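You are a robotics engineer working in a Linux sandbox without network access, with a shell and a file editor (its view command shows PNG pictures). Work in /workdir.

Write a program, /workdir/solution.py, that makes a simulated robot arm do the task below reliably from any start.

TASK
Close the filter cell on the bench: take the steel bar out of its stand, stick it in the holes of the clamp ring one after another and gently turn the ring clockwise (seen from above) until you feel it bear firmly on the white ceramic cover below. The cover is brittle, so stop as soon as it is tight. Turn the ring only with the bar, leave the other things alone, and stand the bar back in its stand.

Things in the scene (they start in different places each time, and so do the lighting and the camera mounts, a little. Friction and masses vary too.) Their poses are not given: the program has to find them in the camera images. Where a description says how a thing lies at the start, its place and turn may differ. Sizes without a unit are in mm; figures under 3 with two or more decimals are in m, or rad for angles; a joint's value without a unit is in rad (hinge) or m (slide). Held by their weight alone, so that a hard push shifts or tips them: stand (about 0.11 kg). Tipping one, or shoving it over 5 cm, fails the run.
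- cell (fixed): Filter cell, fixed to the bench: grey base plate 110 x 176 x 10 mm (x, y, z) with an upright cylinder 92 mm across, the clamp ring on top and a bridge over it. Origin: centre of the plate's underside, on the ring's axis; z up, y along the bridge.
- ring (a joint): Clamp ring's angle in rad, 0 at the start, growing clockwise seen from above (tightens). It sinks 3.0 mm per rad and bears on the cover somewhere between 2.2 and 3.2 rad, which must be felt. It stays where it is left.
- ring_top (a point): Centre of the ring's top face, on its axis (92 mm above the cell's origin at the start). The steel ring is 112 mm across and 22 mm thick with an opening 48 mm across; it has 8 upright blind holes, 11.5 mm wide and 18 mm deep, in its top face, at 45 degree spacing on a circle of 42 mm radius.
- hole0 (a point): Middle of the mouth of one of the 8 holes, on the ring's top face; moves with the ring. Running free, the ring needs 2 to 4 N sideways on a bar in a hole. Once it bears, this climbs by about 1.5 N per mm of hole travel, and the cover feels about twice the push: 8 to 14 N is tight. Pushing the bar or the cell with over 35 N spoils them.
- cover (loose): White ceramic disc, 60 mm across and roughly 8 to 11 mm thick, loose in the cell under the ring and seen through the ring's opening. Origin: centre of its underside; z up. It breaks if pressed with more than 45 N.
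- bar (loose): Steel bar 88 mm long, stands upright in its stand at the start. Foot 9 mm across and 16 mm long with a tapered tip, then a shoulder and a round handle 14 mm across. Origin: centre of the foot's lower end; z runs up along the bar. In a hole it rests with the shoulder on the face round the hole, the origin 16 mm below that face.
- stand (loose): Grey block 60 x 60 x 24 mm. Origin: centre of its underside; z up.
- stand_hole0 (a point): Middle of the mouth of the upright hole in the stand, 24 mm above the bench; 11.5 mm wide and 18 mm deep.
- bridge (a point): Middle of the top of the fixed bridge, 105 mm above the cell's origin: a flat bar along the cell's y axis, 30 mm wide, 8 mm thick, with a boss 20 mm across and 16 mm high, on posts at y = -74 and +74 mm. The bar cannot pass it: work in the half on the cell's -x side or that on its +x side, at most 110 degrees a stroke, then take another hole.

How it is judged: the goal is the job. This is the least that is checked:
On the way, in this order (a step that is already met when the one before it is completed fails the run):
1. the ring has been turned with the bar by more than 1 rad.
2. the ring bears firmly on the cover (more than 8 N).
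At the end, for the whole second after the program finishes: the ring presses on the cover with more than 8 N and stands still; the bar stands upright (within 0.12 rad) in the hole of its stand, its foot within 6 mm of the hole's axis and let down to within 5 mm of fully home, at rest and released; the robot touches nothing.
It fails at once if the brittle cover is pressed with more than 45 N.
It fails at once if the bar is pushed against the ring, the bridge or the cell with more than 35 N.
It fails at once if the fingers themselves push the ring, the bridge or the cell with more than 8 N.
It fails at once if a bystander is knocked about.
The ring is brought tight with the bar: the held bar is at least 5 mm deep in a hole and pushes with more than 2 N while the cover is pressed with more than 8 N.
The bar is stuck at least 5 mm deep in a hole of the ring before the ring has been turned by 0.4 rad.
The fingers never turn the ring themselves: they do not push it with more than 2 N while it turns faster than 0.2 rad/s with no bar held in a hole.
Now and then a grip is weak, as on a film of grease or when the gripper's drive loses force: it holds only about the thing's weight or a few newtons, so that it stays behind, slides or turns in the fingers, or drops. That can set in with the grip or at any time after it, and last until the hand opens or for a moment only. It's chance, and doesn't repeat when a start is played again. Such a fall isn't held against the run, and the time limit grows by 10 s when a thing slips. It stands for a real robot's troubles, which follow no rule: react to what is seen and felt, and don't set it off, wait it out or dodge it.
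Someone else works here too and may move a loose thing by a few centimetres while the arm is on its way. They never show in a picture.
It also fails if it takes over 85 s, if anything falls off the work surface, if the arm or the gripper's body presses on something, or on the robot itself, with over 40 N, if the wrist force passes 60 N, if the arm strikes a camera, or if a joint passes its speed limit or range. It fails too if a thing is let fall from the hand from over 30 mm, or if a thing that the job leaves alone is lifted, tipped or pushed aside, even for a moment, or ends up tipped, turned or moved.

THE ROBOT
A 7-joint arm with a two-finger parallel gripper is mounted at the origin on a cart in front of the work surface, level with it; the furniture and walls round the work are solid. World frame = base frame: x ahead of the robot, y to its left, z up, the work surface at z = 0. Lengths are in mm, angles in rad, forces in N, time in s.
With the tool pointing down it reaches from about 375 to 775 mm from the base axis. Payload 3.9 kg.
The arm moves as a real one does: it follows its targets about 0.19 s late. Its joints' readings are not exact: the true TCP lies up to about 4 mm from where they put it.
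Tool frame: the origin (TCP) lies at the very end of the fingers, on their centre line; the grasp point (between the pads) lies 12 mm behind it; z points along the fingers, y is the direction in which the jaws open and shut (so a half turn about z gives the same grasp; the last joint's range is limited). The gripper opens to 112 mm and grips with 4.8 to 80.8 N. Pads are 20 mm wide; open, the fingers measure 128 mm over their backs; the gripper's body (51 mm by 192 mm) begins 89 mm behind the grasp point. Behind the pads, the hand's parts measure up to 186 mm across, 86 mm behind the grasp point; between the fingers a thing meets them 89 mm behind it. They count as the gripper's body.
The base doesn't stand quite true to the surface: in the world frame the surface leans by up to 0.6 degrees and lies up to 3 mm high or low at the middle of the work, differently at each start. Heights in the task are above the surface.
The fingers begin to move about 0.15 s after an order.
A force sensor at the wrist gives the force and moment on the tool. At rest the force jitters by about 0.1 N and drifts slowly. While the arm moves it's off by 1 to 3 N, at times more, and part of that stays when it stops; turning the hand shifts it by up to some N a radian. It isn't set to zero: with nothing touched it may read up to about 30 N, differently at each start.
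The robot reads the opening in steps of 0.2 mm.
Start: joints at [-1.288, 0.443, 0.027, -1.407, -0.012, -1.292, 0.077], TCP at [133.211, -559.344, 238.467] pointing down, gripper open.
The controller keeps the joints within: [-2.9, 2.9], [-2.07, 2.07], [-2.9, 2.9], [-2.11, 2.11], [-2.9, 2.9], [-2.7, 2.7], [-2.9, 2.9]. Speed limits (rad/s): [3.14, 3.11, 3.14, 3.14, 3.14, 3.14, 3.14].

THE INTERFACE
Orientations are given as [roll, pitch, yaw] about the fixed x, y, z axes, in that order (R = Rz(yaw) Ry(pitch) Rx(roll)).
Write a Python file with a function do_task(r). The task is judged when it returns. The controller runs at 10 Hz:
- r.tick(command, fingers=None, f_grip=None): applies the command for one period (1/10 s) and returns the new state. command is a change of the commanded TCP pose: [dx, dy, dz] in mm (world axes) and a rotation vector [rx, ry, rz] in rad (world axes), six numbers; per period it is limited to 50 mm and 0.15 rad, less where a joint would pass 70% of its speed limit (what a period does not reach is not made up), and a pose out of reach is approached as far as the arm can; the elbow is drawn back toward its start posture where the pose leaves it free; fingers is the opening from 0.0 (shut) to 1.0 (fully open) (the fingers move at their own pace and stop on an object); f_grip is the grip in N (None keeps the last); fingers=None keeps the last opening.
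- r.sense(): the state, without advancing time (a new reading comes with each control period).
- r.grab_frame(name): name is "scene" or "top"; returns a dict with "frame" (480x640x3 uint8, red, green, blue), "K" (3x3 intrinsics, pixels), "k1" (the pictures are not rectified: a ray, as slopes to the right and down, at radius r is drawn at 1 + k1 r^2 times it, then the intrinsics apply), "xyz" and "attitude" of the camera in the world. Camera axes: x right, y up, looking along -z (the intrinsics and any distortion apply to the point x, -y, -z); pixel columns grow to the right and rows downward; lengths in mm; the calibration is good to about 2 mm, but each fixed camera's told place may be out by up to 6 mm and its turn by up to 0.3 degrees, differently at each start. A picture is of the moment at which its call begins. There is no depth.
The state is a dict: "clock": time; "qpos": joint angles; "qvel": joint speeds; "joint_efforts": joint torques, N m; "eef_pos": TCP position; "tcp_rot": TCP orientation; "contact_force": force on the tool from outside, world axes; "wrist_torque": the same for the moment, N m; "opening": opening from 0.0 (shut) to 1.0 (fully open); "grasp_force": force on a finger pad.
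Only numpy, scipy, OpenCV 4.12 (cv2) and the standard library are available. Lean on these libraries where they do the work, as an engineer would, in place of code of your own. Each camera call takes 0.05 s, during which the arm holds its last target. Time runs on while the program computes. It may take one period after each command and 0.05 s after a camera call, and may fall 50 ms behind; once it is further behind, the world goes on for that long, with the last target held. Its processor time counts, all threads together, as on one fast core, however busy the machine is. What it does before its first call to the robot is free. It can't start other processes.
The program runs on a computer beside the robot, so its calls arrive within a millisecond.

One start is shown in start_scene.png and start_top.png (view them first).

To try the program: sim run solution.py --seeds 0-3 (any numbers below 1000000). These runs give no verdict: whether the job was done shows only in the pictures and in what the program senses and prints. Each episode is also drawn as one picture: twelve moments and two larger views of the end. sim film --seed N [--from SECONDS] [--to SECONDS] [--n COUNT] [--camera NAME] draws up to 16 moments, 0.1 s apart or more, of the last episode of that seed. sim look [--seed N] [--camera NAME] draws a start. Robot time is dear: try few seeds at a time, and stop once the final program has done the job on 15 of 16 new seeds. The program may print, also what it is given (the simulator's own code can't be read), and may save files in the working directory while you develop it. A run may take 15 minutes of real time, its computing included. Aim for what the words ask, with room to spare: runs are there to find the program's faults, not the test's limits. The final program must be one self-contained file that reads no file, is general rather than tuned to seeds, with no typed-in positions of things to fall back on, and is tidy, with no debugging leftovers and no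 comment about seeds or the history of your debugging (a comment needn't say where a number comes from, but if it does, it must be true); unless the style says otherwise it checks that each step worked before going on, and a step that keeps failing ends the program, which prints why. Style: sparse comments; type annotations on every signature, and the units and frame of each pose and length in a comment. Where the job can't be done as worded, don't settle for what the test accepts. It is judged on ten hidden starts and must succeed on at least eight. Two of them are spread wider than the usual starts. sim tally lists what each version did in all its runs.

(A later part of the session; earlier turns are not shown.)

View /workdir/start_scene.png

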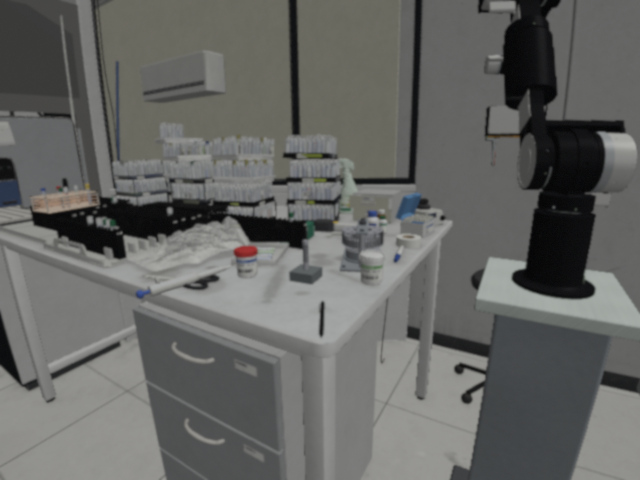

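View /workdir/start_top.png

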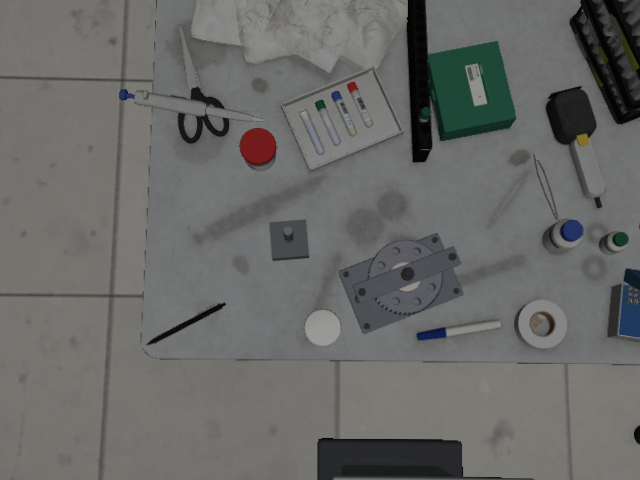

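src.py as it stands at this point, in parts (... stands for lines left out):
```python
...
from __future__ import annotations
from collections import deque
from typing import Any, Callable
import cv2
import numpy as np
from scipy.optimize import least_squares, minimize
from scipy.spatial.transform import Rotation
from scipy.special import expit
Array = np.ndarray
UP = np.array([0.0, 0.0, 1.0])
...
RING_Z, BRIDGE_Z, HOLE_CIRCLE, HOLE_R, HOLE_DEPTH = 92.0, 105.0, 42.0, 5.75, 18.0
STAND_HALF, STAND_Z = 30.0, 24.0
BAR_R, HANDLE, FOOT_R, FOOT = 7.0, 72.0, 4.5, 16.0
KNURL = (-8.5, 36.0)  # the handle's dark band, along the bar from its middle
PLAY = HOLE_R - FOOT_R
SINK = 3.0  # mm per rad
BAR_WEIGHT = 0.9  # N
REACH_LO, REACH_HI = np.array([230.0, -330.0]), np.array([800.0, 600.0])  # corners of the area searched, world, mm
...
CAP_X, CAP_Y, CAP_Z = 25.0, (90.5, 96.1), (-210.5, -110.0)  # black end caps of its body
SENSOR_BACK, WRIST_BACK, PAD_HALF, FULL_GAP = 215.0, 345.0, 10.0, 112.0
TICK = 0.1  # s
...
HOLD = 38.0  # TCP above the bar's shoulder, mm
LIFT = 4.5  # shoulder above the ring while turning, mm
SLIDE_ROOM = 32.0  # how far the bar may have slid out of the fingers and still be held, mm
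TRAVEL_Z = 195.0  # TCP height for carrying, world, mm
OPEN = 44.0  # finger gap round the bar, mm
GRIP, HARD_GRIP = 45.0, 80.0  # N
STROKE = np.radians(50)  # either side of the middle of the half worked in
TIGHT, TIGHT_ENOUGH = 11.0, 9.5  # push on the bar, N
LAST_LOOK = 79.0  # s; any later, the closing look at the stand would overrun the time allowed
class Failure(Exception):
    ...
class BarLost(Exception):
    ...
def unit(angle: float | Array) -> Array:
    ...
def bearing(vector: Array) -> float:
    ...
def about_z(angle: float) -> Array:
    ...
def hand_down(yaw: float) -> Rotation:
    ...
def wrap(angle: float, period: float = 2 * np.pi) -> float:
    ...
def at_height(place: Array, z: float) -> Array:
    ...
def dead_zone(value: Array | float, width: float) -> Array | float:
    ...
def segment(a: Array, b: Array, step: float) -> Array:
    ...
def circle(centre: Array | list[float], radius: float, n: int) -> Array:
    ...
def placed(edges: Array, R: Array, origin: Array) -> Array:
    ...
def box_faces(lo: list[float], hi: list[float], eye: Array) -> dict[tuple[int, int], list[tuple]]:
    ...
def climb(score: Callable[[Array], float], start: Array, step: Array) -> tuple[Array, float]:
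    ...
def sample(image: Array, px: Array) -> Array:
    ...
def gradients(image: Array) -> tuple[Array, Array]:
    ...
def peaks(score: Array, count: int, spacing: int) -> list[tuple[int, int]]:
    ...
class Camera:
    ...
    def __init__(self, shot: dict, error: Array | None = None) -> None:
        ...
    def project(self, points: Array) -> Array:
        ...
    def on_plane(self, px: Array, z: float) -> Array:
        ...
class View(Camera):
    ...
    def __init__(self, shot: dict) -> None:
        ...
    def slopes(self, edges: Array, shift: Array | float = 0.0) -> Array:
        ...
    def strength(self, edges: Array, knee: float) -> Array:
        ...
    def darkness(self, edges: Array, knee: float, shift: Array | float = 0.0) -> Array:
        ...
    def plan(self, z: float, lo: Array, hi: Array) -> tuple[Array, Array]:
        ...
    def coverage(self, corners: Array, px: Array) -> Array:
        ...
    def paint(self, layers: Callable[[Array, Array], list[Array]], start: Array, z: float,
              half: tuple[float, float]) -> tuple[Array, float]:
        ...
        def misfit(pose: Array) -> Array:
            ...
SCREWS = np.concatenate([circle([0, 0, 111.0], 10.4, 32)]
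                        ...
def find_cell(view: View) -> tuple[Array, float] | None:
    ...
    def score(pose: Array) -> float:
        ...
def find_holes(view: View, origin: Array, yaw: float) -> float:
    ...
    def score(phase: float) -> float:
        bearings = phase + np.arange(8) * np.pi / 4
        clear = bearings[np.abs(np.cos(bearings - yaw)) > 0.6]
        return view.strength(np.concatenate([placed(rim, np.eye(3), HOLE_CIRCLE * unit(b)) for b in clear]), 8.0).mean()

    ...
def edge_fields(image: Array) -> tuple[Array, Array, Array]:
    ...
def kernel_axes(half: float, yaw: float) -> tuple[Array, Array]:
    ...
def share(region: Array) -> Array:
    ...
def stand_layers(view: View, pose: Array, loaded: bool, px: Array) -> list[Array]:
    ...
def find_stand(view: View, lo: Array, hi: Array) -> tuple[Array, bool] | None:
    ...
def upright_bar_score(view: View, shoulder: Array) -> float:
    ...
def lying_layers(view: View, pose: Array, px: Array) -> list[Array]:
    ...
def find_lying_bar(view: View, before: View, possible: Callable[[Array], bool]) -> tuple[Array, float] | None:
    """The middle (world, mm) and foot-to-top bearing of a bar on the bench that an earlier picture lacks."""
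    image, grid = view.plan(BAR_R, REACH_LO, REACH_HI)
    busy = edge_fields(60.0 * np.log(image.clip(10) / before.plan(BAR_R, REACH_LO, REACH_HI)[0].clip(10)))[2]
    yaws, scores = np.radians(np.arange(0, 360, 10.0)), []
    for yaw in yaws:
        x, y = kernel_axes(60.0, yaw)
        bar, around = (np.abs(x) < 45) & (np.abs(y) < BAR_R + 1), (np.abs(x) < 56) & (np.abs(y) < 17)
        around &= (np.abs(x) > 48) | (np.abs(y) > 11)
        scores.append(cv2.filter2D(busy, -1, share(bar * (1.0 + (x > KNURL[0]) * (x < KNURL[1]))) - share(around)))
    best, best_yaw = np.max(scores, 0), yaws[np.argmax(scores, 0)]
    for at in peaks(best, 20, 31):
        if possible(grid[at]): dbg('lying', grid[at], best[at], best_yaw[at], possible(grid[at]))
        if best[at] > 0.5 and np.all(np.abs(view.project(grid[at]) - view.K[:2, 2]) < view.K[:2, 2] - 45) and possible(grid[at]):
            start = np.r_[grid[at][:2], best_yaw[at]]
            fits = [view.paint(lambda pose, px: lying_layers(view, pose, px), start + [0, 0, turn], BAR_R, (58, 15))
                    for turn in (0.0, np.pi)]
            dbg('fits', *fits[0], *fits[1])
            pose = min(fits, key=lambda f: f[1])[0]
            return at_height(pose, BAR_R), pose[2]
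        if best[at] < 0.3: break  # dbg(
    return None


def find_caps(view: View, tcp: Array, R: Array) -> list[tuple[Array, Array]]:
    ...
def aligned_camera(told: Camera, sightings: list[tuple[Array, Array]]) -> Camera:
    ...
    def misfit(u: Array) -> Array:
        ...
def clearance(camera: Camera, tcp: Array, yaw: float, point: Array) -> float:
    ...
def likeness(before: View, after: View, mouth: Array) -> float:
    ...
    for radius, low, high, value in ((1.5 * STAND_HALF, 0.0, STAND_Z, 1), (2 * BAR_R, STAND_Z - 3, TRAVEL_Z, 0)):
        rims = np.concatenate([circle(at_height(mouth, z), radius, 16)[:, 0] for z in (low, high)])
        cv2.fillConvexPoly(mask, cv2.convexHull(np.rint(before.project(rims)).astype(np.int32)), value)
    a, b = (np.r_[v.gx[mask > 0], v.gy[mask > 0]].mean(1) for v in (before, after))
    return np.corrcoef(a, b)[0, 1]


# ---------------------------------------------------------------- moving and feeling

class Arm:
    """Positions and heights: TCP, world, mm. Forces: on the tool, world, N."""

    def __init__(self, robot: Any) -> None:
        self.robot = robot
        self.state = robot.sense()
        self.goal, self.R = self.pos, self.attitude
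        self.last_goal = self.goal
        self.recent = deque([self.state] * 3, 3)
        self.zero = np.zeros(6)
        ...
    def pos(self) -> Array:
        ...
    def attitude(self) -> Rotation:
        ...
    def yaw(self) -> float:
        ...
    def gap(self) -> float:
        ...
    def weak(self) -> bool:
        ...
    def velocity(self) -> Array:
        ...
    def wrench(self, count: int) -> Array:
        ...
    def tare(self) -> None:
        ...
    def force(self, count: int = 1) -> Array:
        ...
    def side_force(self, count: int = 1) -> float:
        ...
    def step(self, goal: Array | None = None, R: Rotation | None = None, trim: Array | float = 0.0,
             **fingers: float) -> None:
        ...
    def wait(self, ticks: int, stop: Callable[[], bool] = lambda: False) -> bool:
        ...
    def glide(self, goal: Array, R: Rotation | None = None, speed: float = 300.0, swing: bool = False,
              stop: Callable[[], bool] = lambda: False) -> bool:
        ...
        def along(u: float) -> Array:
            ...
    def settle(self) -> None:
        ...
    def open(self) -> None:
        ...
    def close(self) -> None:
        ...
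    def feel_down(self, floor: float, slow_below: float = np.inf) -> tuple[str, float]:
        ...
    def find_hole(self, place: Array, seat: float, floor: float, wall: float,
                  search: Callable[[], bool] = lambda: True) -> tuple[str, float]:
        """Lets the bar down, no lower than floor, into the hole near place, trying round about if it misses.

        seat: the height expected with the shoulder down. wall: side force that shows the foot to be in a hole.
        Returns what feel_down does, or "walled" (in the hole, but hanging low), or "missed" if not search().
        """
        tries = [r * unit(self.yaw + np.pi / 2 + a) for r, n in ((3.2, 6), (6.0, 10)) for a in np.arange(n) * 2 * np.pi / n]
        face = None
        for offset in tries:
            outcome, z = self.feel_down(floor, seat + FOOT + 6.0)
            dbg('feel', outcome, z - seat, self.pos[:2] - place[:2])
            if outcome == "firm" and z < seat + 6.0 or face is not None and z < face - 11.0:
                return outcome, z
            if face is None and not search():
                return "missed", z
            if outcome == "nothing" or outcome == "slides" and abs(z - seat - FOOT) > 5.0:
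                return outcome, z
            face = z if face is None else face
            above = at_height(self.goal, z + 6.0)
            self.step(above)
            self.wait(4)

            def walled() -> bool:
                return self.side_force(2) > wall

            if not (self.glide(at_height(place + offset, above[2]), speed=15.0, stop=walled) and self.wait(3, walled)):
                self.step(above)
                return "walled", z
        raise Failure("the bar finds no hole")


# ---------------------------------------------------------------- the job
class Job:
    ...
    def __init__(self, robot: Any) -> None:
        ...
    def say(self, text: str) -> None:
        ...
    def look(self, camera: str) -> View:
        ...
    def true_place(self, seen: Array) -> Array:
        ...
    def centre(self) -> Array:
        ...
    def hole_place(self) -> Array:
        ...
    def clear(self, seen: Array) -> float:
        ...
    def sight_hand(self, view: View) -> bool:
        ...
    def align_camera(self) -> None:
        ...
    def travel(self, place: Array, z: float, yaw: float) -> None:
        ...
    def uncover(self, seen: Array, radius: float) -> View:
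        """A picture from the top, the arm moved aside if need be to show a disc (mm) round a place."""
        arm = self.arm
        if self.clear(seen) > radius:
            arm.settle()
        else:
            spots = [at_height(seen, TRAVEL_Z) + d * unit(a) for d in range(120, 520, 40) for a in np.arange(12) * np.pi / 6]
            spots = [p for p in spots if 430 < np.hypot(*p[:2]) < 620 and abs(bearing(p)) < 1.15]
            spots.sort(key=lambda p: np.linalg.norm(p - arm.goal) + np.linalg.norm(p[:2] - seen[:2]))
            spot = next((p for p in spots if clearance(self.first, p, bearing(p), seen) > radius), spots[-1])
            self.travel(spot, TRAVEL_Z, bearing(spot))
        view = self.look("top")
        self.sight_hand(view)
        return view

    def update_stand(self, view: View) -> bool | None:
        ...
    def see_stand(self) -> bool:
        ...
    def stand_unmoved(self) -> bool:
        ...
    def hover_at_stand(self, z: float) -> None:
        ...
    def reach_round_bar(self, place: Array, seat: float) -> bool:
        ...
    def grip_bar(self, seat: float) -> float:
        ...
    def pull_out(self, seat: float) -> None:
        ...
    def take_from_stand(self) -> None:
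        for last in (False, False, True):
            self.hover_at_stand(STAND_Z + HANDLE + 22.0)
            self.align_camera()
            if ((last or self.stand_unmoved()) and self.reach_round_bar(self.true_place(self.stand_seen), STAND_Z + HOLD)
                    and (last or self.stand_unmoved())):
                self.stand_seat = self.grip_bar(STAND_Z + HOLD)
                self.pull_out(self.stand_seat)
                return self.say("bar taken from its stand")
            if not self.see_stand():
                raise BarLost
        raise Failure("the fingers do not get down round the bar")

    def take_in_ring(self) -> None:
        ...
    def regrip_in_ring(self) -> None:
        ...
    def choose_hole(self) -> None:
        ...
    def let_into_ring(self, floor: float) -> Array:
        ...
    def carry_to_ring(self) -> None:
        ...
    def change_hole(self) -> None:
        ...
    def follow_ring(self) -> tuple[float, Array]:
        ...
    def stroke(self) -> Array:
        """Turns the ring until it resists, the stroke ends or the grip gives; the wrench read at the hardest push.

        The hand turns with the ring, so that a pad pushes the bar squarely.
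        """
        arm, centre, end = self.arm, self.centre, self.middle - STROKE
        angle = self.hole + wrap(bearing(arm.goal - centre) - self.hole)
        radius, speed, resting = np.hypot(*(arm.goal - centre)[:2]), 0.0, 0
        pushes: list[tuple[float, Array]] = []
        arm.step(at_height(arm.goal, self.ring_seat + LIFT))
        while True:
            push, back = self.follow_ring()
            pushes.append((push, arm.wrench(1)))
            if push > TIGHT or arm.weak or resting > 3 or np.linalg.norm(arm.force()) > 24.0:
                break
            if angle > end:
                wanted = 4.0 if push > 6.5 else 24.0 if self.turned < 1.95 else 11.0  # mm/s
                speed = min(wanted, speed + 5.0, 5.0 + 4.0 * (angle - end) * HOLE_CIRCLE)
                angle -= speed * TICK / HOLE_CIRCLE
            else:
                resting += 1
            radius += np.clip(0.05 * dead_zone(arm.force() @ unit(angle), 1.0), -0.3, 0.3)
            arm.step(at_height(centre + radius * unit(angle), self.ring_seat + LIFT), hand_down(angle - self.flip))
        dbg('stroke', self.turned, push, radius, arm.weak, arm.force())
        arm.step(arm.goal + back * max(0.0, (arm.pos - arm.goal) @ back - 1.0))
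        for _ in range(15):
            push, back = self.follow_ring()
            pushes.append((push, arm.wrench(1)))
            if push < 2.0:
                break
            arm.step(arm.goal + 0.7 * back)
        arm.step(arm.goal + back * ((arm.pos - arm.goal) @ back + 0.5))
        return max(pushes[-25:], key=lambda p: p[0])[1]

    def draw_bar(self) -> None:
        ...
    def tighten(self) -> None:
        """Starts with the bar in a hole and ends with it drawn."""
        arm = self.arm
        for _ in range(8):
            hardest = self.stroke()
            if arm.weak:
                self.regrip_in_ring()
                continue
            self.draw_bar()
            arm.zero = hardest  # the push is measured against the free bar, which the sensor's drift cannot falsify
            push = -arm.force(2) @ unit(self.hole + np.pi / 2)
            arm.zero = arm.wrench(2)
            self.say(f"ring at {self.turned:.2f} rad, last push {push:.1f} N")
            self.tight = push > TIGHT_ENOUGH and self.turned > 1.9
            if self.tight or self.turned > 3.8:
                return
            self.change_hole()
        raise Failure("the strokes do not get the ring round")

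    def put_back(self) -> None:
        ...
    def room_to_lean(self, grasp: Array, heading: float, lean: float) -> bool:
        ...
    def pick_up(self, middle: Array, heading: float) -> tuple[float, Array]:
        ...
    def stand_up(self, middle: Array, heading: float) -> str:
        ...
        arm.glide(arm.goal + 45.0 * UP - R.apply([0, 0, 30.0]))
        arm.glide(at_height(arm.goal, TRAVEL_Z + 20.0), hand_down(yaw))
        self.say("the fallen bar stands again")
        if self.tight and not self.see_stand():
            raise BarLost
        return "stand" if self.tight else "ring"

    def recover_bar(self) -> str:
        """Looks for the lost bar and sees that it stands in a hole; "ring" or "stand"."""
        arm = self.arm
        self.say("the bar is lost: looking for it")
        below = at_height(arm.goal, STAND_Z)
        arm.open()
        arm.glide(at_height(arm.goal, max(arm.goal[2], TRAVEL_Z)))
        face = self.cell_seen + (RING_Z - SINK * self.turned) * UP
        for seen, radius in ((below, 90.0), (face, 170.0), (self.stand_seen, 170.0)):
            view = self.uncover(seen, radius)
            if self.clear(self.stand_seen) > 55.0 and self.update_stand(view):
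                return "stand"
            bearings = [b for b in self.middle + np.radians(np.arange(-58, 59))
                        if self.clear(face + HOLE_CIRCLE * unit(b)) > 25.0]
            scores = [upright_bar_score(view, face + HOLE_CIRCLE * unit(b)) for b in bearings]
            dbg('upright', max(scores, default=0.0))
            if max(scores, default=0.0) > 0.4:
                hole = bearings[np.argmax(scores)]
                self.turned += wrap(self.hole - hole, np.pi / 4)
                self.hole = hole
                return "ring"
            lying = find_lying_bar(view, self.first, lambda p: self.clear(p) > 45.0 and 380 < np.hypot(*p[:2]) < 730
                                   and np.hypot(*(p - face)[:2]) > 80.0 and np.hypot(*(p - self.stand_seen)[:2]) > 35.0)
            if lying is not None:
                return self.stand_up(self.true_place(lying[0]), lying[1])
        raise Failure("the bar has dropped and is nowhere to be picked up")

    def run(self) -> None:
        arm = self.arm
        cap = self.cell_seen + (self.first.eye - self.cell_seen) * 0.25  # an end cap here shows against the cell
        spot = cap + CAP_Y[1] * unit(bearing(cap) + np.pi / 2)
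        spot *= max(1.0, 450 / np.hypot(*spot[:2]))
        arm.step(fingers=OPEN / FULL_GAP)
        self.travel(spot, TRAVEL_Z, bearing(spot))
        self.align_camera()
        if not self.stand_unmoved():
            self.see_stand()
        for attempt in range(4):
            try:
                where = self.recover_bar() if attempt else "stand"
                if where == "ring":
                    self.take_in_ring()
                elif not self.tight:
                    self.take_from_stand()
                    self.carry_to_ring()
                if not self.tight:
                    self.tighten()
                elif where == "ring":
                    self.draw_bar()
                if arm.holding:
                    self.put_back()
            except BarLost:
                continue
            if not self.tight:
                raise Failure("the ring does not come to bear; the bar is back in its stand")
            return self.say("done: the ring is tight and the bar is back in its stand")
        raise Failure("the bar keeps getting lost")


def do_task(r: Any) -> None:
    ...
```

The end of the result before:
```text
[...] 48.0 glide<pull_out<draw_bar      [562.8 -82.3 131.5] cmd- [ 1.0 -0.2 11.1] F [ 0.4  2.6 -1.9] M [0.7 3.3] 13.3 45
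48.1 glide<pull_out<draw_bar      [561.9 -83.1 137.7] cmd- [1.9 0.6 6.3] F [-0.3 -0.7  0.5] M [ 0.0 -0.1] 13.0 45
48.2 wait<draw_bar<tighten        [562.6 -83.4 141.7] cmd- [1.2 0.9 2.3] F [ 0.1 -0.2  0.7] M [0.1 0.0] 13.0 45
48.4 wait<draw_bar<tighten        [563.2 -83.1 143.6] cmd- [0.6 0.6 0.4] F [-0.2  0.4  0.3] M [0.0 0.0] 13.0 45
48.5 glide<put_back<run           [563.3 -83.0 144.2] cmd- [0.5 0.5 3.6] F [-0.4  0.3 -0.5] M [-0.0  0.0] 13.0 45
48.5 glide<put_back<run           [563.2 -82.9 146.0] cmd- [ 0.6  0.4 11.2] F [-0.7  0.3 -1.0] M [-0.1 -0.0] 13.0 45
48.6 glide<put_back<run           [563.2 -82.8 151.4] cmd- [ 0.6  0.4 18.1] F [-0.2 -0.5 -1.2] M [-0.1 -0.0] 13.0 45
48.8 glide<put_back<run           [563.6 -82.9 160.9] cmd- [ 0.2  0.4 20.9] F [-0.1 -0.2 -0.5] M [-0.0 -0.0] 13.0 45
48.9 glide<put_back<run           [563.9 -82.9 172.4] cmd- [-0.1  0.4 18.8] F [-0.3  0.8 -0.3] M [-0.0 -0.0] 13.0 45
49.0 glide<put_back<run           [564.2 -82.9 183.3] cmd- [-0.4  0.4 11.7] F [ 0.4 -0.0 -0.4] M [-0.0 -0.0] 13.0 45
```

```bash
cd /workdir; python3 - <<'E'
s=open('src.py').read()
def rep(a,b,n=1):
    global s
    assert s.count(a)==n,(s.count(a),a)
    s=s.replace(a,b)
rep("pushes: list[tuple[float, Array]] = []","pushes: list[tuple[float, float, Array]] = []")
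rep("pushes.append((push, arm.wrench(1)))","pushes.append((push, self.turned, arm.wrench(1)))",2)
rep("return max(pushes[-25:], key=lambda p: p[0])[1]","return max((p for p in pushes if p[1] > self.turned - 0.1), key=lambda p: p[0])[2]")
rep('''"""Turns the ring until it resists, the stroke ends or the grip gives; the wrench read at the hardest push.

        The hand turns with the ring, so that a pad pushes the bar squarely.
''','''"""Turns the ring until it resists, the stroke ends or the grip gives, then eases off.

        The hand turns with the ring, so that a pad pushes the bar squarely.
        Returns the sensor's reading at the hardest push near the end.
''')
rep('''                return self.say("bar taken from its stand")''','''                self.say("bar taken from its stand")
                return''')
rep('''            return self.say("done: the ring is tight and the bar is back in its stand")''','''            self.say("done: the ring is tight and the bar is back in its stand")
            return''')
rep('''        return view.strength(np.concatenate([placed(rim, np.eye(3), HOLE_CIRCLE * unit(b)) for b in clear]), 8.0).mean()''',
'''        rims = [placed(rim, np.eye(3), HOLE_CIRCLE * unit(b)) for b in clear]
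        return view.strength(np.concatenate(rims), 8.0).mean()''')
rep('''        if best[at] > 0.5 and np.all(np.abs(view.project(grid[at]) - view.K[:2, 2]) < view.K[:2, 2] - 45) and possible(grid[at]):
''','''        in_picture = np.all(np.abs(view.project(grid[at]) - view.K[:2, 2]) < view.K[:2, 2] - 45)
        if best[at] > 0.5 and in_picture and possible(grid[at]):
''')
rep('''        tries = [r * unit(self.yaw + np.pi / 2 + a) for r, n in ((3.2, 6), (6.0, 10)) for a in np.arange(n) * 2 * np.pi / n]
        face = None
        for offset in tries:''','''        def walled() -> bool:
            return self.side_force(2) > wall

        face = None
        for offset in SEARCH @ about_z(self.yaw + np.pi / 2).T:''')
rep('''            self.wait(4)

            def walled() -> bool:
                return self.side_force(2) > wall

''','''            self.wait(4)
''')
rep('''# ---------------------------------------------------------------- moving and feeling
''','''# ---------------------------------------------------------------- moving and feeling

# Where to try round a missed hole, mm; x along the jaws
SEARCH = np.concatenate([circle([0, 0, 0], 3.2, 6)[:, 0], circle([0, 0, 0], 6.0, 10)[:, 0]])

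''')
rep('''            spots = [at_height(seen, TRAVEL_Z) + d * unit(a) for d in range(120, 520, 40) for a in np.arange(12) * np.pi / 6]
''','''            spots = [p for d in range(120, 520, 40) for p in circle(at_height(seen, TRAVEL_Z), d, 12)[:, 0]]
''')
rep('''            lying = find_lying_bar(view, self.first, lambda p: self.clear(p) > 45.0 and 380 < np.hypot(*p[:2]) < 730
                                   and np.hypot(*(p - face)[:2]) > 80.0 and np.hypot(*(p - self.stand_seen)[:2]) > 35.0)
''','''            lying = find_lying_bar(view, self.first, self.open_bench)
''')
rep('''    def recover_bar(''','''    def open_bench(self, seen: Array) -> bool:
        """Whether a place is in reach and in view, and off the ring and the stand."""
        base, cell, stand = (np.hypot(*(seen - p)[:2]) for p in (np.zeros(3), self.cell_seen, self.stand_seen))
        return 380 < base < 730 and cell > 80 and stand > 35 and self.clear(seen) > 45

    def recover_bar(''')
rep("            arm.zero = hardest  # the push is measured against the free bar, which the sensor's drift cannot falsify\n","            arm.zero = hardest  # comparing with the drawn bar at the same yaw cancels the sensor's drift\n")
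rep("        cap = self.cell_seen + (self.first.eye - self.cell_seen) * 0.25  # an end cap here shows against the cell\n","        # The first sighting is made with an end cap on the camera's line of sight to the cell.\n        cap = self.cell_seen + (self.first.eye - self.cell_seen) * 0.25\n")
open('src.py','w').write(s)
E
cat > build.sh <<'E'
cd /workdir; grep -v 'dbg(' src.py > solution.py
E
bash build.sh; awk 'length>120{print FILENAME": "FNR": "length}' solution.py; python3 - <<'E'
import ast
t=ast.parse(open('/workdir/solution.py').read())
for n in ast.walk(t):
    if isinstance(n,ast.FunctionDef):
        if n.returns is None or any(a.annotation is None and a.arg!='self' for a in n.args.args): print('unannotated',n.name)
import collections,re
src=open('/workdir/solution.py').read()
c=collections.Counter(re.findall(r'\w+',src))
print([k for k,v in c.items() if v==1 and (k.isupper() or re.search(r'def '+k+r'\(',src))])
E
wc -l solution.py; sed -n '/^class Arm/,$p' solution.py
```

```text
solution.py: 755: 121
solution.py: 912: 123
['INTER_CUBIC', 'BORDER_REPLICATE', 'TM_CCOEFF_NORMED', 'do_task']
1048 solution.py
class Arm:
    """Positions and heights: TCP, world, mm. Forces: on the tool, world, N."""

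    def __init__(self, robot: Any) -> None:
        self.robot = robot
        self.state = robot.sense()
        self.goal, self.R = self.pos, self.attitude
        self.last_goal = self.goal
        self.recent = deque([self.state] * 3, 3)
        self.zero = np.zeros(6)
        self.holding = False

    @property
    def pos(self) -> Array:
        return np.array(self.state["eef_pos"])

    @property
    def attitude(self) -> Rotation:
        return Rotation.from_euler("xyz", self.state["tcp_rot"])

    @property
    def yaw(self) -> float:
        return wrap(bearing(self.R.as_matrix()[:, 1]) + np.pi / 2)

    @property
    def gap(self) -> float:
        return self.state["opening"] * FULL_GAP

    @property
    def weak(self) -> bool:
        return self.holding and (self.state["grasp_force"] < 0.7 * GRIP or self.gap > 2 * BAR_R + 1.0)

    @property
    def velocity(self) -> Array:
        return (self.pos - self.recent[-2]["eef_pos"]) / TICK

    def wrench(self, count: int) -> Array:
        return np.mean([np.r_[s["contact_force"], s["wrist_torque"]] for s in list(self.recent)[-count:]], 0)

    def tare(self) -> None:
        self.zero = self.wrench(3)

    def force(self, count: int = 1) -> Array:
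        """Force on the bar's foot. Sideways it is read from the moment, which is far steadier."""
        w = self.wrench(count) - self.zero
        lever = (self.R.as_matrix()[:, 2] * SENSOR_BACK - UP * (HOLD + FOOT / 2)) / 1000
        return np.array([(w[4] + lever[0] * w[2]) / lever[2], (lever[1] * w[2] - w[3]) / lever[2], w[2]])

    def side_force(self, count: int = 1) -> float:
        return float(np.hypot(*self.force(count)[:2]))

    def step(self, goal: Array | None = None, R: Rotation | None = None, trim: Array | float = 0.0,
             **fingers: float) -> None:
        """One period. trim (mm) shifts the command for good without shifting the goal."""
        goal = self.goal if goal is None else goal
        R = self.R if R is None else R
        if self.weak:
            fingers["f_grip"] = HARD_GRIP
        self.state = self.robot.tick(np.r_[goal - self.goal + trim, (R * self.R.inv()).as_rotvec()], **fingers)
        self.last_goal, self.goal, self.R = self.goal, goal, R
        self.recent.append(self.state)
        if self.holding and self.gap < BAR_R:
            self.holding = False
            raise BarLost

    def wait(self, ticks: int, stop: Callable[[], bool] = lambda: False) -> bool:
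        """False if stop() cut it short."""
        for _ in range(ticks):
            self.step()
            if stop():
                return False
        return True

    def glide(self, goal: Array, R: Rotation | None = None, speed: float = 300.0, swing: bool = False,
              stop: Callable[[], bool] = lambda: False) -> bool:
        """Moves straight, or swings round the base, at up to speed (mm/s). False if stop() cut it short."""
        start, R0 = self.goal, self.R
        turn = np.zeros(3) if R is None else (R * R0.inv()).as_rotvec()

        def along(u: float) -> Array:
            point = start + u * (goal - start)
            if not swing:
                return point
            radius = (1 - u) * np.hypot(*start[:2]) + u * np.hypot(*goal[:2])
            return at_height(radius * unit((1 - u) * bearing(start) + u * bearing(goal)), point[2])

        length = np.linalg.norm(along(0.51) - along(0.49)) * 50
        seconds = max(1.5 * length / speed, np.sqrt(length / 200), 1.1 * np.linalg.norm(turn), TICK)
        for u in np.linspace(0, 1, int(np.ceil(seconds / TICK)) + 1)[1:]:
            u = u * u * (3 - 2 * u)
            self.step(along(u), Rotation.from_rotvec(u * turn) * R0)
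            if stop():
                return False
        return True

    def settle(self) -> None:
        """Waits for the arm to come to rest at its goal, making up for motion the controller left out."""
        for _ in range(3):
            self.wait(2)
            self.wait(7, lambda: np.linalg.norm(self.velocity) < 5.0 and np.linalg.norm(self.goal - self.pos) < 2.5)
            if np.linalg.norm(self.goal - self.pos) < 5.5 and (self.R * self.attitude.inv()).magnitude() < 0.025:
                return
            goal, R, self.goal, self.R = self.goal, self.R, self.pos, self.attitude
            self.glide(goal, R)
        raise Failure(f"the arm does not reach {self.goal.round()}")

    def open(self) -> None:
        self.holding = False
        self.step(fingers=OPEN / FULL_GAP)
        if self.wait(15, lambda: abs(self.gap - OPEN) < 8.0):
            raise Failure("the fingers do not open")

    def close(self) -> None:
        """Grips the bar."""
        self.step(fingers=0.0, f_grip=GRIP)
        self.wait(2)
        self.wait(12, lambda: abs(self.gap - self.recent[-2]["opening"] * FULL_GAP) < 0.5)
        self.holding = abs(self.gap - 2 * BAR_R) < 3.0
        if not self.holding:
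            raise BarLost

    def feel_down(self, floor: float, slow_below: float = np.inf) -> tuple[str, float]:
        """Lowers the hand toward the height floor, giving way sideways.

        Returns "firm", "slides" (what it met pushes the bar through the fingers) or "nothing", and the height.
        """
        touched = None
        for _ in range(120):
            force, z, side = self.force(), self.pos[2], self.side_force()
            if force[2] > 12.0 or force[2] > 6.5 and self.velocity[2] > -2.0:
                self.step(at_height(self.goal, z))
                return "firm", z
            if force[2] < 1.1 or side > force[2]:
                touched = None
            elif touched is None:
                touched = z
            if touched is not None and touched - z > 3.0:
                return "slides", touched
            lowest = floor if z < floor + 1.5 else floor - 4.0  # a sticking joint needs a longer lead
            if self.goal[2] <= lowest and self.velocity[2] > -3.0:
                return "nothing", z
            height = self.goal[2] - TICK * (4.0 if force[2] > 1.5 else 9.0 if z < slow_below else 14.0)
            if force[2] > 2.5 and self.velocity[2] < -4.0:
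                height = max(height, z - 1.0)  # takes back the lead the command has over the arm
            give = np.clip(0.12 * dead_zone(force[:2], 0.6), -0.5, 0.5)
            drift = dead_zone(self.last_goal - self.pos, 0.2) * [1, 1, 0] * (side < 0.6 and force[2] < 1.1)
            self.step(np.r_[self.goal[:2] + give, max(height, lowest)], trim=0.12 * drift)
        raise Failure("the bar neither goes down nor comes to rest")

    def find_hole(self, place: Array, seat: float, floor: float, wall: float,
                  search: Callable[[], bool] = lambda: True) -> tuple[str, float]:
        """Lets the bar down, no lower than floor, into the hole near place, trying round about if it misses.

        seat: the height expected with the shoulder down. wall: side force that shows the foot to be in a hole.
        Returns what feel_down does, or "walled" (in the hole, but hanging low), or "missed" if not search().
        """
        def walled() -> bool:
            return self.side_force(2) > wall

        face = None
        for offset in SEARCH @ about_z(self.yaw + np.pi / 2).T:
            outcome, z = self.feel_down(floor, seat + FOOT + 6.0)
            if outcome == "firm" and z < seat + 6.0 or face is not None and z < face - 11.0:
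                return outcome, z
            if face is None and not search():
                return "missed", z
            if outcome == "nothing" or outcome == "slides" and abs(z - seat - FOOT) > 5.0:
                return outcome, z
            face = z if face is None else face
            above = at_height(self.goal, z + 6.0)
            self.step(above)
            self.wait(4)
            if not (self.glide(at_height(place + offset, above[2]), speed=15.0, stop=walled) and self.wait(3, walled)):
                self.step(above)
                return "walled", z
        raise Failure("the bar finds no hole")


# ---------------------------------------------------------------- the job

class Job:
    """Places: world as the arm's readings have it, mm; those named seen: as the top camera's told pose has it.

    A seat is the TCP height (world, mm) at which the held bar's shoulder rests on the face round a hole.
    """

    def __init__(self, robot: Any) -> None:
        self.robot, self.arm = robot, Arm(robot)
        self.first, self.stand_picture = self.look("top"), self.look("scene")
        self.camera: Camera = self.first
        self.sightings: list[tuple[Array, Array]] = []
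        cell, stand = find_cell(self.first), find_stand(self.first, REACH_LO, REACH_HI)
        if cell is None or stand is None:
            raise Failure(f"the {'cell' if cell is None else 'stand'} is not in view")
        (self.cell_seen, cell_yaw), self.stand_seen = cell, stand[0]
        self.hole = find_holes(self.first, self.cell_seen, cell_yaw)  # world bearing of the hole in use
        # The half worked in, by the bearing of its middle: the one nearer the middle of the arm's reach.
        self.middle = min((cell_yaw, cell_yaw + np.pi),
                          key=lambda b: abs(np.linalg.norm(self.cell_seen + HOLE_CIRCLE * unit(b)) - 560))
        # A hole's bearing less the hand's yaw there: the half turn that keeps the last joint near its middle.
        self.flip = np.pi * round((self.middle - bearing(self.cell_seen)) / np.pi)
        self.nudge = np.zeros(3)  # from where the ring was seen to where it was felt
        self.stand_seat, self.ring_seat = STAND_Z + HOLD, RING_Z + HOLD
        self.turned, self.tight = 0.0, False

    def say(self, text: str) -> None:
        print(f"{self.arm.state['clock']:5.1f} s  {text}")

    def look(self, camera: str) -> View:
        return View(self.robot.grab_frame(camera))

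    def true_place(self, seen: Array) -> Array:
        return self.camera.on_plane(self.first.project(seen), seen[2])

    @property
    def centre(self) -> Array:
        return at_height(self.true_place(self.cell_seen + BRIDGE_Z * UP), 0.0) + self.nudge

    @property
    def hole_place(self) -> Array:
        return self.centre + HOLE_CIRCLE * unit(self.hole)

    def clear(self, seen: Array) -> float:
        return clearance(self.first, self.arm.goal, self.arm.yaw, seen)

    def sight_hand(self, view: View) -> bool:
        """Aligns the top camera with the arm, by the resting hand in a picture just taken; False if it is unclear."""
        caps = find_caps(view, self.arm.pos, self.arm.attitude.as_matrix())
        if caps:
            self.sightings += caps
            self.camera = aligned_camera(self.first, self.sightings)
        return bool(caps)

    def align_camera(self) -> None:
        """Sights the hand where it stands, turning it if neither end cap shows."""
        arm, yaw = self.arm, self.arm.yaw
        for turn in (0.0, -0.5, 0.6):
            if turn:
                arm.glide(arm.goal, hand_down(yaw + turn))
                arm.settle()
            if self.sight_hand(self.look("top")):
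                return
        if not self.sightings:
            raise Failure("the top camera does not make out the hand")

    def travel(self, place: Array, z: float, yaw: float) -> None:
        """Goes over everything to above place, then to TCP height z."""
        arm = self.arm
        if np.linalg.norm(place[:2] - arm.goal[:2]) > 15.0:
            if arm.goal[2] < TRAVEL_Z - 5:
                arm.glide(at_height(arm.goal, TRAVEL_Z))
            if abs(yaw - arm.yaw) > 2.8:  # the short way round could run the last joint into its stop
                arm.glide(arm.goal, hand_down(arm.yaw + np.sign(yaw - arm.yaw)))
            arm.glide(at_height(place, max(z, TRAVEL_Z)), hand_down(yaw), 400.0 if arm.holding else 470.0, swing=True)
        arm.glide(at_height(place, z), hand_down(yaw))
        arm.settle()

    def uncover(self, seen: Array, radius: float) -> View:
        """A picture from the top, the arm moved aside if need be to show a disc (mm) round a place."""
        arm = self.arm
        if self.clear(seen) > radius:
            arm.settle()
        else:
            spots = [p for d in range(120, 520, 40) for p in circle(at_height(seen, TRAVEL_Z), d, 12)[:, 0]]
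            spots = [p for p in spots if 430 < np.hypot(*p[:2]) < 620 and abs(bearing(p)) < 1.15]
            spots.sort(key=lambda p: np.linalg.norm(p - arm.goal) + np.linalg.norm(p[:2] - seen[:2]))
            spot = next((p for p in spots if clearance(self.first, p, bearing(p), seen) > radius), spots[-1])
            self.travel(spot, TRAVEL_Z, bearing(spot))
        view = self.look("top")
        self.sight_hand(view)
        return view

    def update_stand(self, view: View) -> bool | None:
        """Notes where a picture just taken shows the stand. Whether the bar is in it; None if it does not show."""
        found = find_stand(view, self.stand_seen[:2] - 90, self.stand_seen[:2] + 90)
        if found is None or self.clear(found[0]) < 45.0:
            return None
        shift = np.linalg.norm(found[0] - self.stand_seen)
        if shift > 4.0:
            self.say(f"the stand has moved by {shift:.0f} mm")
        self.stand_seen, self.stand_picture = found[0], self.look("scene")
        return found[1]

    def see_stand(self) -> bool:
        """Finds the stand afresh; True if the bar is in it."""
        for radius in (65.0, 130.0):
            loaded = self.update_stand(self.uncover(self.stand_seen, radius))
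            if loaded is not None:
                return loaded
        raise Failure("the stand is no longer in view")

    def stand_unmoved(self) -> bool:
        """Asks the scene camera, as the arm hides the stand from above."""
        score = likeness(self.stand_picture, self.look("scene"), self.stand_seen)
        return score > 0.93

    def hover_at_stand(self, z: float) -> None:
        self.travel(self.true_place(self.stand_seen), z, bearing(self.stand_seen) + 0.3)

    def reach_round_bar(self, place: Array, seat: float) -> bool:
        """Lowers the open fingers round the upright bar; False if they meet something."""
        arm = self.arm
        arm.tare()
        arm.glide(at_height(place, seat + HANDLE - HOLD + 10.0))
        if not arm.glide(at_height(place, seat), speed=70.0, stop=lambda: arm.force()[2] > 5.0):
            arm.step(arm.pos + 10.0 * UP)
            return False
        arm.settle()
        return True

    def grip_bar(self, seat: float) -> float:
        """Grips the bar, which stands in a hole between the open fingers, and tries the grip; the seat as felt."""
        arm = self.arm
        for _ in range(4):
            if abs(arm.goal[2] - seat) > 0.5:
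                arm.glide(at_height(arm.goal, seat))
                arm.settle()
< truncated lines 322-333 >
...at: float) -> None:
        self.arm.glide(at_height(self.arm.goal, seat + FOOT + 8.0), speed=55.0)

    def take_from_stand(self) -> None:
        for last in (False, False, True):
            self.hover_at_stand(STAND_Z + HANDLE + 22.0)
            self.align_camera()
            if ((last or self.stand_unmoved()) and self.reach_round_bar(self.true_place(self.stand_seen), STAND_Z + HOLD)
                    and (last or self.stand_unmoved())):
                self.stand_seat = self.grip_bar(STAND_Z + HOLD)
                self.pull_out(self.stand_seat)
                self.say("bar taken from its stand")
                return
            if not self.see_stand():
                raise BarLost
        raise Failure("the fingers do not get down round the bar")

    def take_in_ring(self) -> None:
        self.travel(self.hole_place, self.ring_seat + HANDLE - HOLD + 20.0, self.hole - self.flip)
        if not self.reach_round_bar(self.hole_place, self.ring_seat):
            raise BarLost
        self.ring_seat = self.grip_bar(self.ring_seat)

    def regrip_in_ring(self) -> None:
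        self.say("the grip has given way: gripping again")
        self.arm.open()
        self.ring_seat = self.grip_bar(self.ring_seat)

    def choose_hole(self) -> None:
        """Takes the hole with the longest stroke before it."""
        first = self.middle + STROKE - np.pi / 8
        self.hole = first + wrap(self.hole - first, np.pi / 4)

    def let_into_ring(self, floor: float) -> Array:
        """Lets the bar down into the hole below it, to TCP height floor at most; how far aside the hole was (mm)."""
        arm, place = self.arm, self.hole_place
        arm.tare()
        arm.step(at_height(place, arm.goal[2]))
        outcome, z = arm.find_hole(place, self.ring_seat, floor, 2.5)
        if outcome == "firm" and abs(z - self.ring_seat) < 6.0:
            self.ring_seat = z
        elif outcome != "nothing" or floor < self.ring_seat:
            self.regrip_in_ring()
        return at_height(arm.goal - place, 0.0)

    def carry_to_ring(self) -> None:
        self.choose_hole()
        self.travel(self.hole_place, self.ring_seat + FOOT + SLIDE_ROOM, self.hole - self.flip)
        self.sight_hand(self.look("top"))
        self.nudge += self.let_into_ring(self.ring_seat - 6.0)

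    def change_hole(self) -> None:
        """Moves the drawn bar to the next hole; if it turns out to be still in the last one, grips it there."""
        arm, hole, start, R = self.arm, self.hole, self.arm.goal, self.arm.R
        self.choose_hole()
        if arm.glide(at_height(self.hole_place, start[2]), hand_down(self.hole - self.flip),
                     stop=lambda: arm.side_force() > 3.0):
            arm.settle()
            self.hole += self.let_into_ring(self.ring_seat + LIFT) @ unit(self.hole + np.pi / 2) / HOLE_CIRCLE
        else:
            self.hole = hole
            arm.glide(start, R)
            self.regrip_in_ring()

    def follow_ring(self) -> tuple[float, Array]:
        """Notes how far the hand has turned the ring; the push on it, and the direction the ring pushes back in."""
        at = self.hole + wrap(bearing(self.arm.pos - self.centre) - self.hole)
        back = unit(at + np.pi / 2)
        push = self.arm.force() @ back
        lead = PLAY + max(push, 0.0) / 12.0  # of the hand over the hole, mm
        advance = max(0.0, self.hole - at - lead / HOLE_CIRCLE)
        self.hole -= advance
        self.turned += advance
        self.ring_seat -= SINK * advance
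        return push, back

    def stroke(self) -> Array:
        """Turns the ring until it resists, the stroke ends or the grip gives, then eases off.

        The hand turns with the ring, so that a pad pushes the bar squarely.
        Returns the sensor's reading at the hardest push near the end.
        """
        arm, centre, end = self.arm, self.centre, self.middle - STROKE
        angle = self.hole + wrap(bearing(arm.goal - centre) - self.hole)
        radius, speed, resting = np.hypot(*(arm.goal - centre)[:2]), 0.0, 0
        pushes: list[tuple[float, float, Array]] = []
        arm.step(at_height(arm.goal, self.ring_seat + LIFT))
        while True:
            push, back = self.follow_ring()
            pushes.append((push, self.turned, arm.wrench(1)))
            if push > TIGHT or arm.weak or resting > 3 or np.linalg.norm(arm.force()) > 24.0:
                break
            if angle > end:
                wanted = 4.0 if push > 6.5 else 24.0 if self.turned < 1.95 else 11.0  # mm/s
                speed = min(wanted, speed + 5.0, 5.0 + 4.0 * (angle - end) * HOLE_CIRCLE)
                angle -= speed * TICK / HOLE_CIRCLE
            else:
                resting += 1
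            radius += np.clip(0.05 * dead_zone(arm.force() @ unit(angle), 1.0), -0.3, 0.3)
            arm.step(at_height(centre + radius * unit(angle), self.ring_seat + LIFT), hand_down(angle - self.flip))
        arm.step(arm.goal + back * max(0.0, (arm.pos - arm.goal) @ back - 1.0))
        for _ in range(15):
            push, back = self.follow_ring()
            pushes.append((push, self.turned, arm.wrench(1)))
            if push < 2.0:
                break
            arm.step(arm.goal + 0.7 * back)
        arm.step(arm.goal + back * ((arm.pos - arm.goal) @ back + 0.5))
        return max((p for p in pushes if p[1] > self.turned - 0.1), key=lambda p: p[0])[2]

    def draw_bar(self) -> None:
        """Tries the grip by pressing the shoulder on the ring, then draws the bar from its hole."""
        outcome, z = self.arm.feel_down(self.ring_seat - 4.0)
        if outcome == "firm" and abs(z - self.ring_seat) < 2.5 and not self.arm.weak:
            self.ring_seat = z
        else:
            self.regrip_in_ring()
        self.pull_out(self.ring_seat)
        self.arm.wait(2)

    def tighten(self) -> None:
        """Starts with the bar in a hole and ends with it drawn."""
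        arm = self.arm
        for _ in range(8):
            hardest = self.stroke()
            if arm.weak:
                self.regrip_in_ring()
                continue
            self.draw_bar()
            arm.zero = hardest  # comparing with the drawn bar at the same yaw cancels the sensor's drift
            push = -arm.force(2) @ unit(self.hole + np.pi / 2)
            arm.zero = arm.wrench(2)
            self.say(f"ring at {self.turned:.2f} rad, last push {push:.1f} N")
            self.tight = push > TIGHT_ENOUGH and self.turned > 1.9
            if self.tight or self.turned > 3.8:
                return
            self.change_hole()
        raise Failure("the strokes do not get the ring round")

    def put_back(self) -> None:
        arm = self.arm
        for last in (False, False, True):
            arm.glide(at_height(arm.goal, TRAVEL_Z))
            self.see_stand()
            self.hover_at_stand(self.stand_seat + FOOT + SLIDE_ROOM)
            self.sight_hand(self.look("top"))
            if last or self.stand_unmoved():
                place = self.true_place(self.stand_seen)
                arm.tare()
                arm.step(at_height(place, arm.goal[2]))
                outcome, _ = arm.find_hole(place, self.stand_seat, self.stand_seat - 6.0, 0.4,
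                                           lambda: last or self.stand_unmoved())
                if outcome != "missed":
                    break
        arm.step(at_height(arm.goal, arm.pos[2] + 1.0))
        arm.open()
        arm.glide(at_height(arm.goal, TRAVEL_Z))
        if arm.state["clock"] < LAST_LOOK and not self.see_stand():
            raise BarLost

    def room_to_lean(self, grasp: Array, heading: float, lean: float) -> bool:
        """Whether the arm reaches grasp, and the hand's body clears the cell, leaning by lean toward heading."""
        along = unit(heading)
        back, under = np.sin(lean) * along + np.cos(lean) * UP, np.cos(lean) * along - np.sin(lean) * UP
        body = np.array([at_height(grasp, 0.0) + b * back + u * under + w * np.cross(UP, along) for b in range(98, 211, 14)
                         for u in (-CAP_X, 0.0, CAP_X) for w in np.linspace(-CAP_Y[1], CAP_Y[1], 13)])
        x, y, z = np.abs((body - self.centre) @ about_z(self.middle)).T
        cell = (np.hypot(x, y) < 62) & (z < 97) | (x < 21) & (y < 90) & (z < 114) | (np.hypot(x, y) < 18) & (z < 126)
        return 385 < np.hypot(*(grasp + WRIST_BACK * back)[:2]) < 740 and not cell.any()

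    def pick_up(self, middle: Array, heading: float) -> tuple[float, Array]:
        """Grips the lying bar with the hand leaning toward its top end, and lifts it.

        Returns the lean and where the bar's shoulder is (tool frame, mm).
        """
        arm, along = self.arm, unit(heading)
        shoulder = middle - (HANDLE - FOOT) / 2 * along
        grasp = shoulder + 47.0 * along
        lean = next((a for a in np.radians([30, 20, 10]) if self.room_to_lean(grasp, heading, a)), None)
        if lean is None:
            raise Failure("the hand has no room at the fallen bar")
        yaw = bearing(grasp) + wrap(heading - bearing(grasp), np.pi)
        R = Rotation.from_rotvec(lean * np.cross(UP, along)) * hand_down(yaw)
        corner = PAD_HALF * np.sin(lean)  # of a pad, below the TCP
        self.travel(grasp, TRAVEL_Z, yaw)
        arm.glide(at_height(grasp, 135.0), R)
        for gap in (32.0, 52.0):
            arm.step(fingers=gap / FULL_GAP)
            arm.wait(3)
            arm.tare()
            if arm.glide(at_height(grasp, corner + 32.0), speed=120.0, stop=lambda: arm.force()[2] > 6.0):
                arm.wait(3)
                arm.tare()
                outcome, z = arm.feel_down(corner - 8.0, corner + 8.0)
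                if outcome == "firm" and z < corner + 7.0:
                    arm.step(at_height(arm.goal, z + 2.5))
                    arm.close()
                    held = R.inv().apply(at_height(shoulder, z - corner + BAR_R) - arm.pos) * [1, 0, 1]
                    arm.glide(at_height(arm.goal, 135.0), speed=200.0)
                    arm.glide(at_height(arm.goal, TRAVEL_Z), hand_down(yaw))
                    return lean, held
            arm.step(arm.pos + 20.0 * UP)
            arm.wait(3)
        raise Failure("the fingers do not get down round the fallen bar")

    def stand_up(self, middle: Array, heading: float) -> str:
        """Picks the lying bar up and stands it in the hole where it is needed next: "ring" or "stand"."""
        arm = self.arm
        lean, held = self.pick_up(middle, heading)
        self.choose_hole()
        mouth = self.true_place(self.stand_seen) if self.tight else at_height(self.hole_place, self.ring_seat - HOLD)
        toward = bearing(mouth) - np.pi / 2  # the heading from which righting the bar swings the wrist out to the left
        yaw = bearing(mouth) + wrap(arm.yaw + toward - heading - bearing(mouth))
        R = Rotation.from_rotvec((lean - np.pi / 2) * np.cross(UP, unit(toward))) * hand_down(yaw)
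        seated = mouth - R.apply(held)
        self.travel(seated, TRAVEL_Z + 20.0, yaw)
        arm.glide(seated + (FOOT + 45.0) * UP, R)
        arm.glide(seated + (FOOT + 12.0) * UP)
        arm.settle()
        for point, px in find_caps(self.look("top"), arm.pos, arm.attitude.as_matrix())[:1]:
            seated = seated + point - self.camera.on_plane(px, point[2])
        arm.tare()
        arm.step(at_height(seated, arm.goal[2]))
        arm.find_hole(seated, seated[2], seated[2] - 7.0, np.inf)
        arm.open()
        arm.glide(arm.goal + 45.0 * UP - R.apply([0, 0, 30.0]))
        arm.glide(at_height(arm.goal, TRAVEL_Z + 20.0), hand_down(yaw))
        self.say("the fallen bar stands again")
        if self.tight and not self.see_stand():
            raise BarLost
        return "stand" if self.tight else "ring"

    def open_bench(self, seen: Array) -> bool:
        """Whether a place is in reach and in view, and off the ring and the stand."""
        base, cell, stand = (np.hypot(*(seen - p)[:2]) for p in (np.zeros(3), self.cell_seen, self.stand_seen))
        return 380 < base < 730 and cell > 80 and stand > 35 and self.clear(seen) > 45

    def recover_bar(self) -> str:
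        """Looks for the lost bar and sees that it stands in a hole; "ring" or "stand"."""
        arm = self.arm
        self.say("the bar is lost: looking for it")
        below = at_height(arm.goal, STAND_Z)
        arm.open()
        arm.glide(at_height(arm.goal, max(arm.goal[2], TRAVEL_Z)))
        face = self.cell_seen + (RING_Z - SINK * self.turned) * UP
        for seen, radius in ((below, 90.0), (face, 170.0), (self.stand_seen, 170.0)):
            view = self.uncover(seen, radius)
            if self.clear(self.stand_seen) > 55.0 and self.update_stand(view):
                return "stand"
            bearings = [b for b in self.middle + np.radians(np.arange(-58, 59))
                        if self.clear(face + HOLE_CIRCLE * unit(b)) > 25.0]
            scores = [upright_bar_score(view, face + HOLE_CIRCLE * unit(b)) for b in bearings]
            if max(scores, default=0.0) > 0.4:
                hole = bearings[np.argmax(scores)]
                self.turned += wrap(self.hole - hole, np.pi / 4)
                self.hole = hole
                return "ring"
            lying = find_lying_bar(view, self.first, self.open_bench)
            if lying is not None:
                return self.stand_up(self.true_place(lying[0]), lying[1])
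        raise Failure("the bar has dropped and is nowhere to be picked up")

    def run(self) -> None:
        arm = self.arm
        # The first sighting is made with an end cap on the camera's line of sight to the cell.
        cap = self.cell_seen + (self.first.eye - self.cell_seen) * 0.25
        spot = cap + CAP_Y[1] * unit(bearing(cap) + np.pi / 2)
        spot *= max(1.0, 450 / np.hypot(*spot[:2]))
        arm.step(fingers=OPEN / FULL_GAP)
        self.travel(spot, TRAVEL_Z, bearing(spot))
        self.align_camera()
        if not self.stand_unmoved():
            self.see_stand()
        for attempt in range(4):
            try:
                where = self.recover_bar() if attempt else "stand"
                if where == "ring":
                    self.take_in_ring()
                elif not self.tight:
                    self.take_from_stand()
                    self.carry_to_ring()
                if not self.tight:
                    self.tighten()
                elif where == "ring":
                    self.draw_bar()
                if arm.holding:
                    self.put_back()
            except BarLost:
                continue
            if not self.tight:
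                raise Failure("the ring does not come to bear; the bar is back in its stand")
            self.say("done: the ring is tight and the bar is back in its stand")
            return
        raise Failure("the bar keeps getting lost")


def do_task(r: Any) -> None:
    try:
        Job(r).run()
    except Failure as why:
        print(f"stopped: {why}")
```

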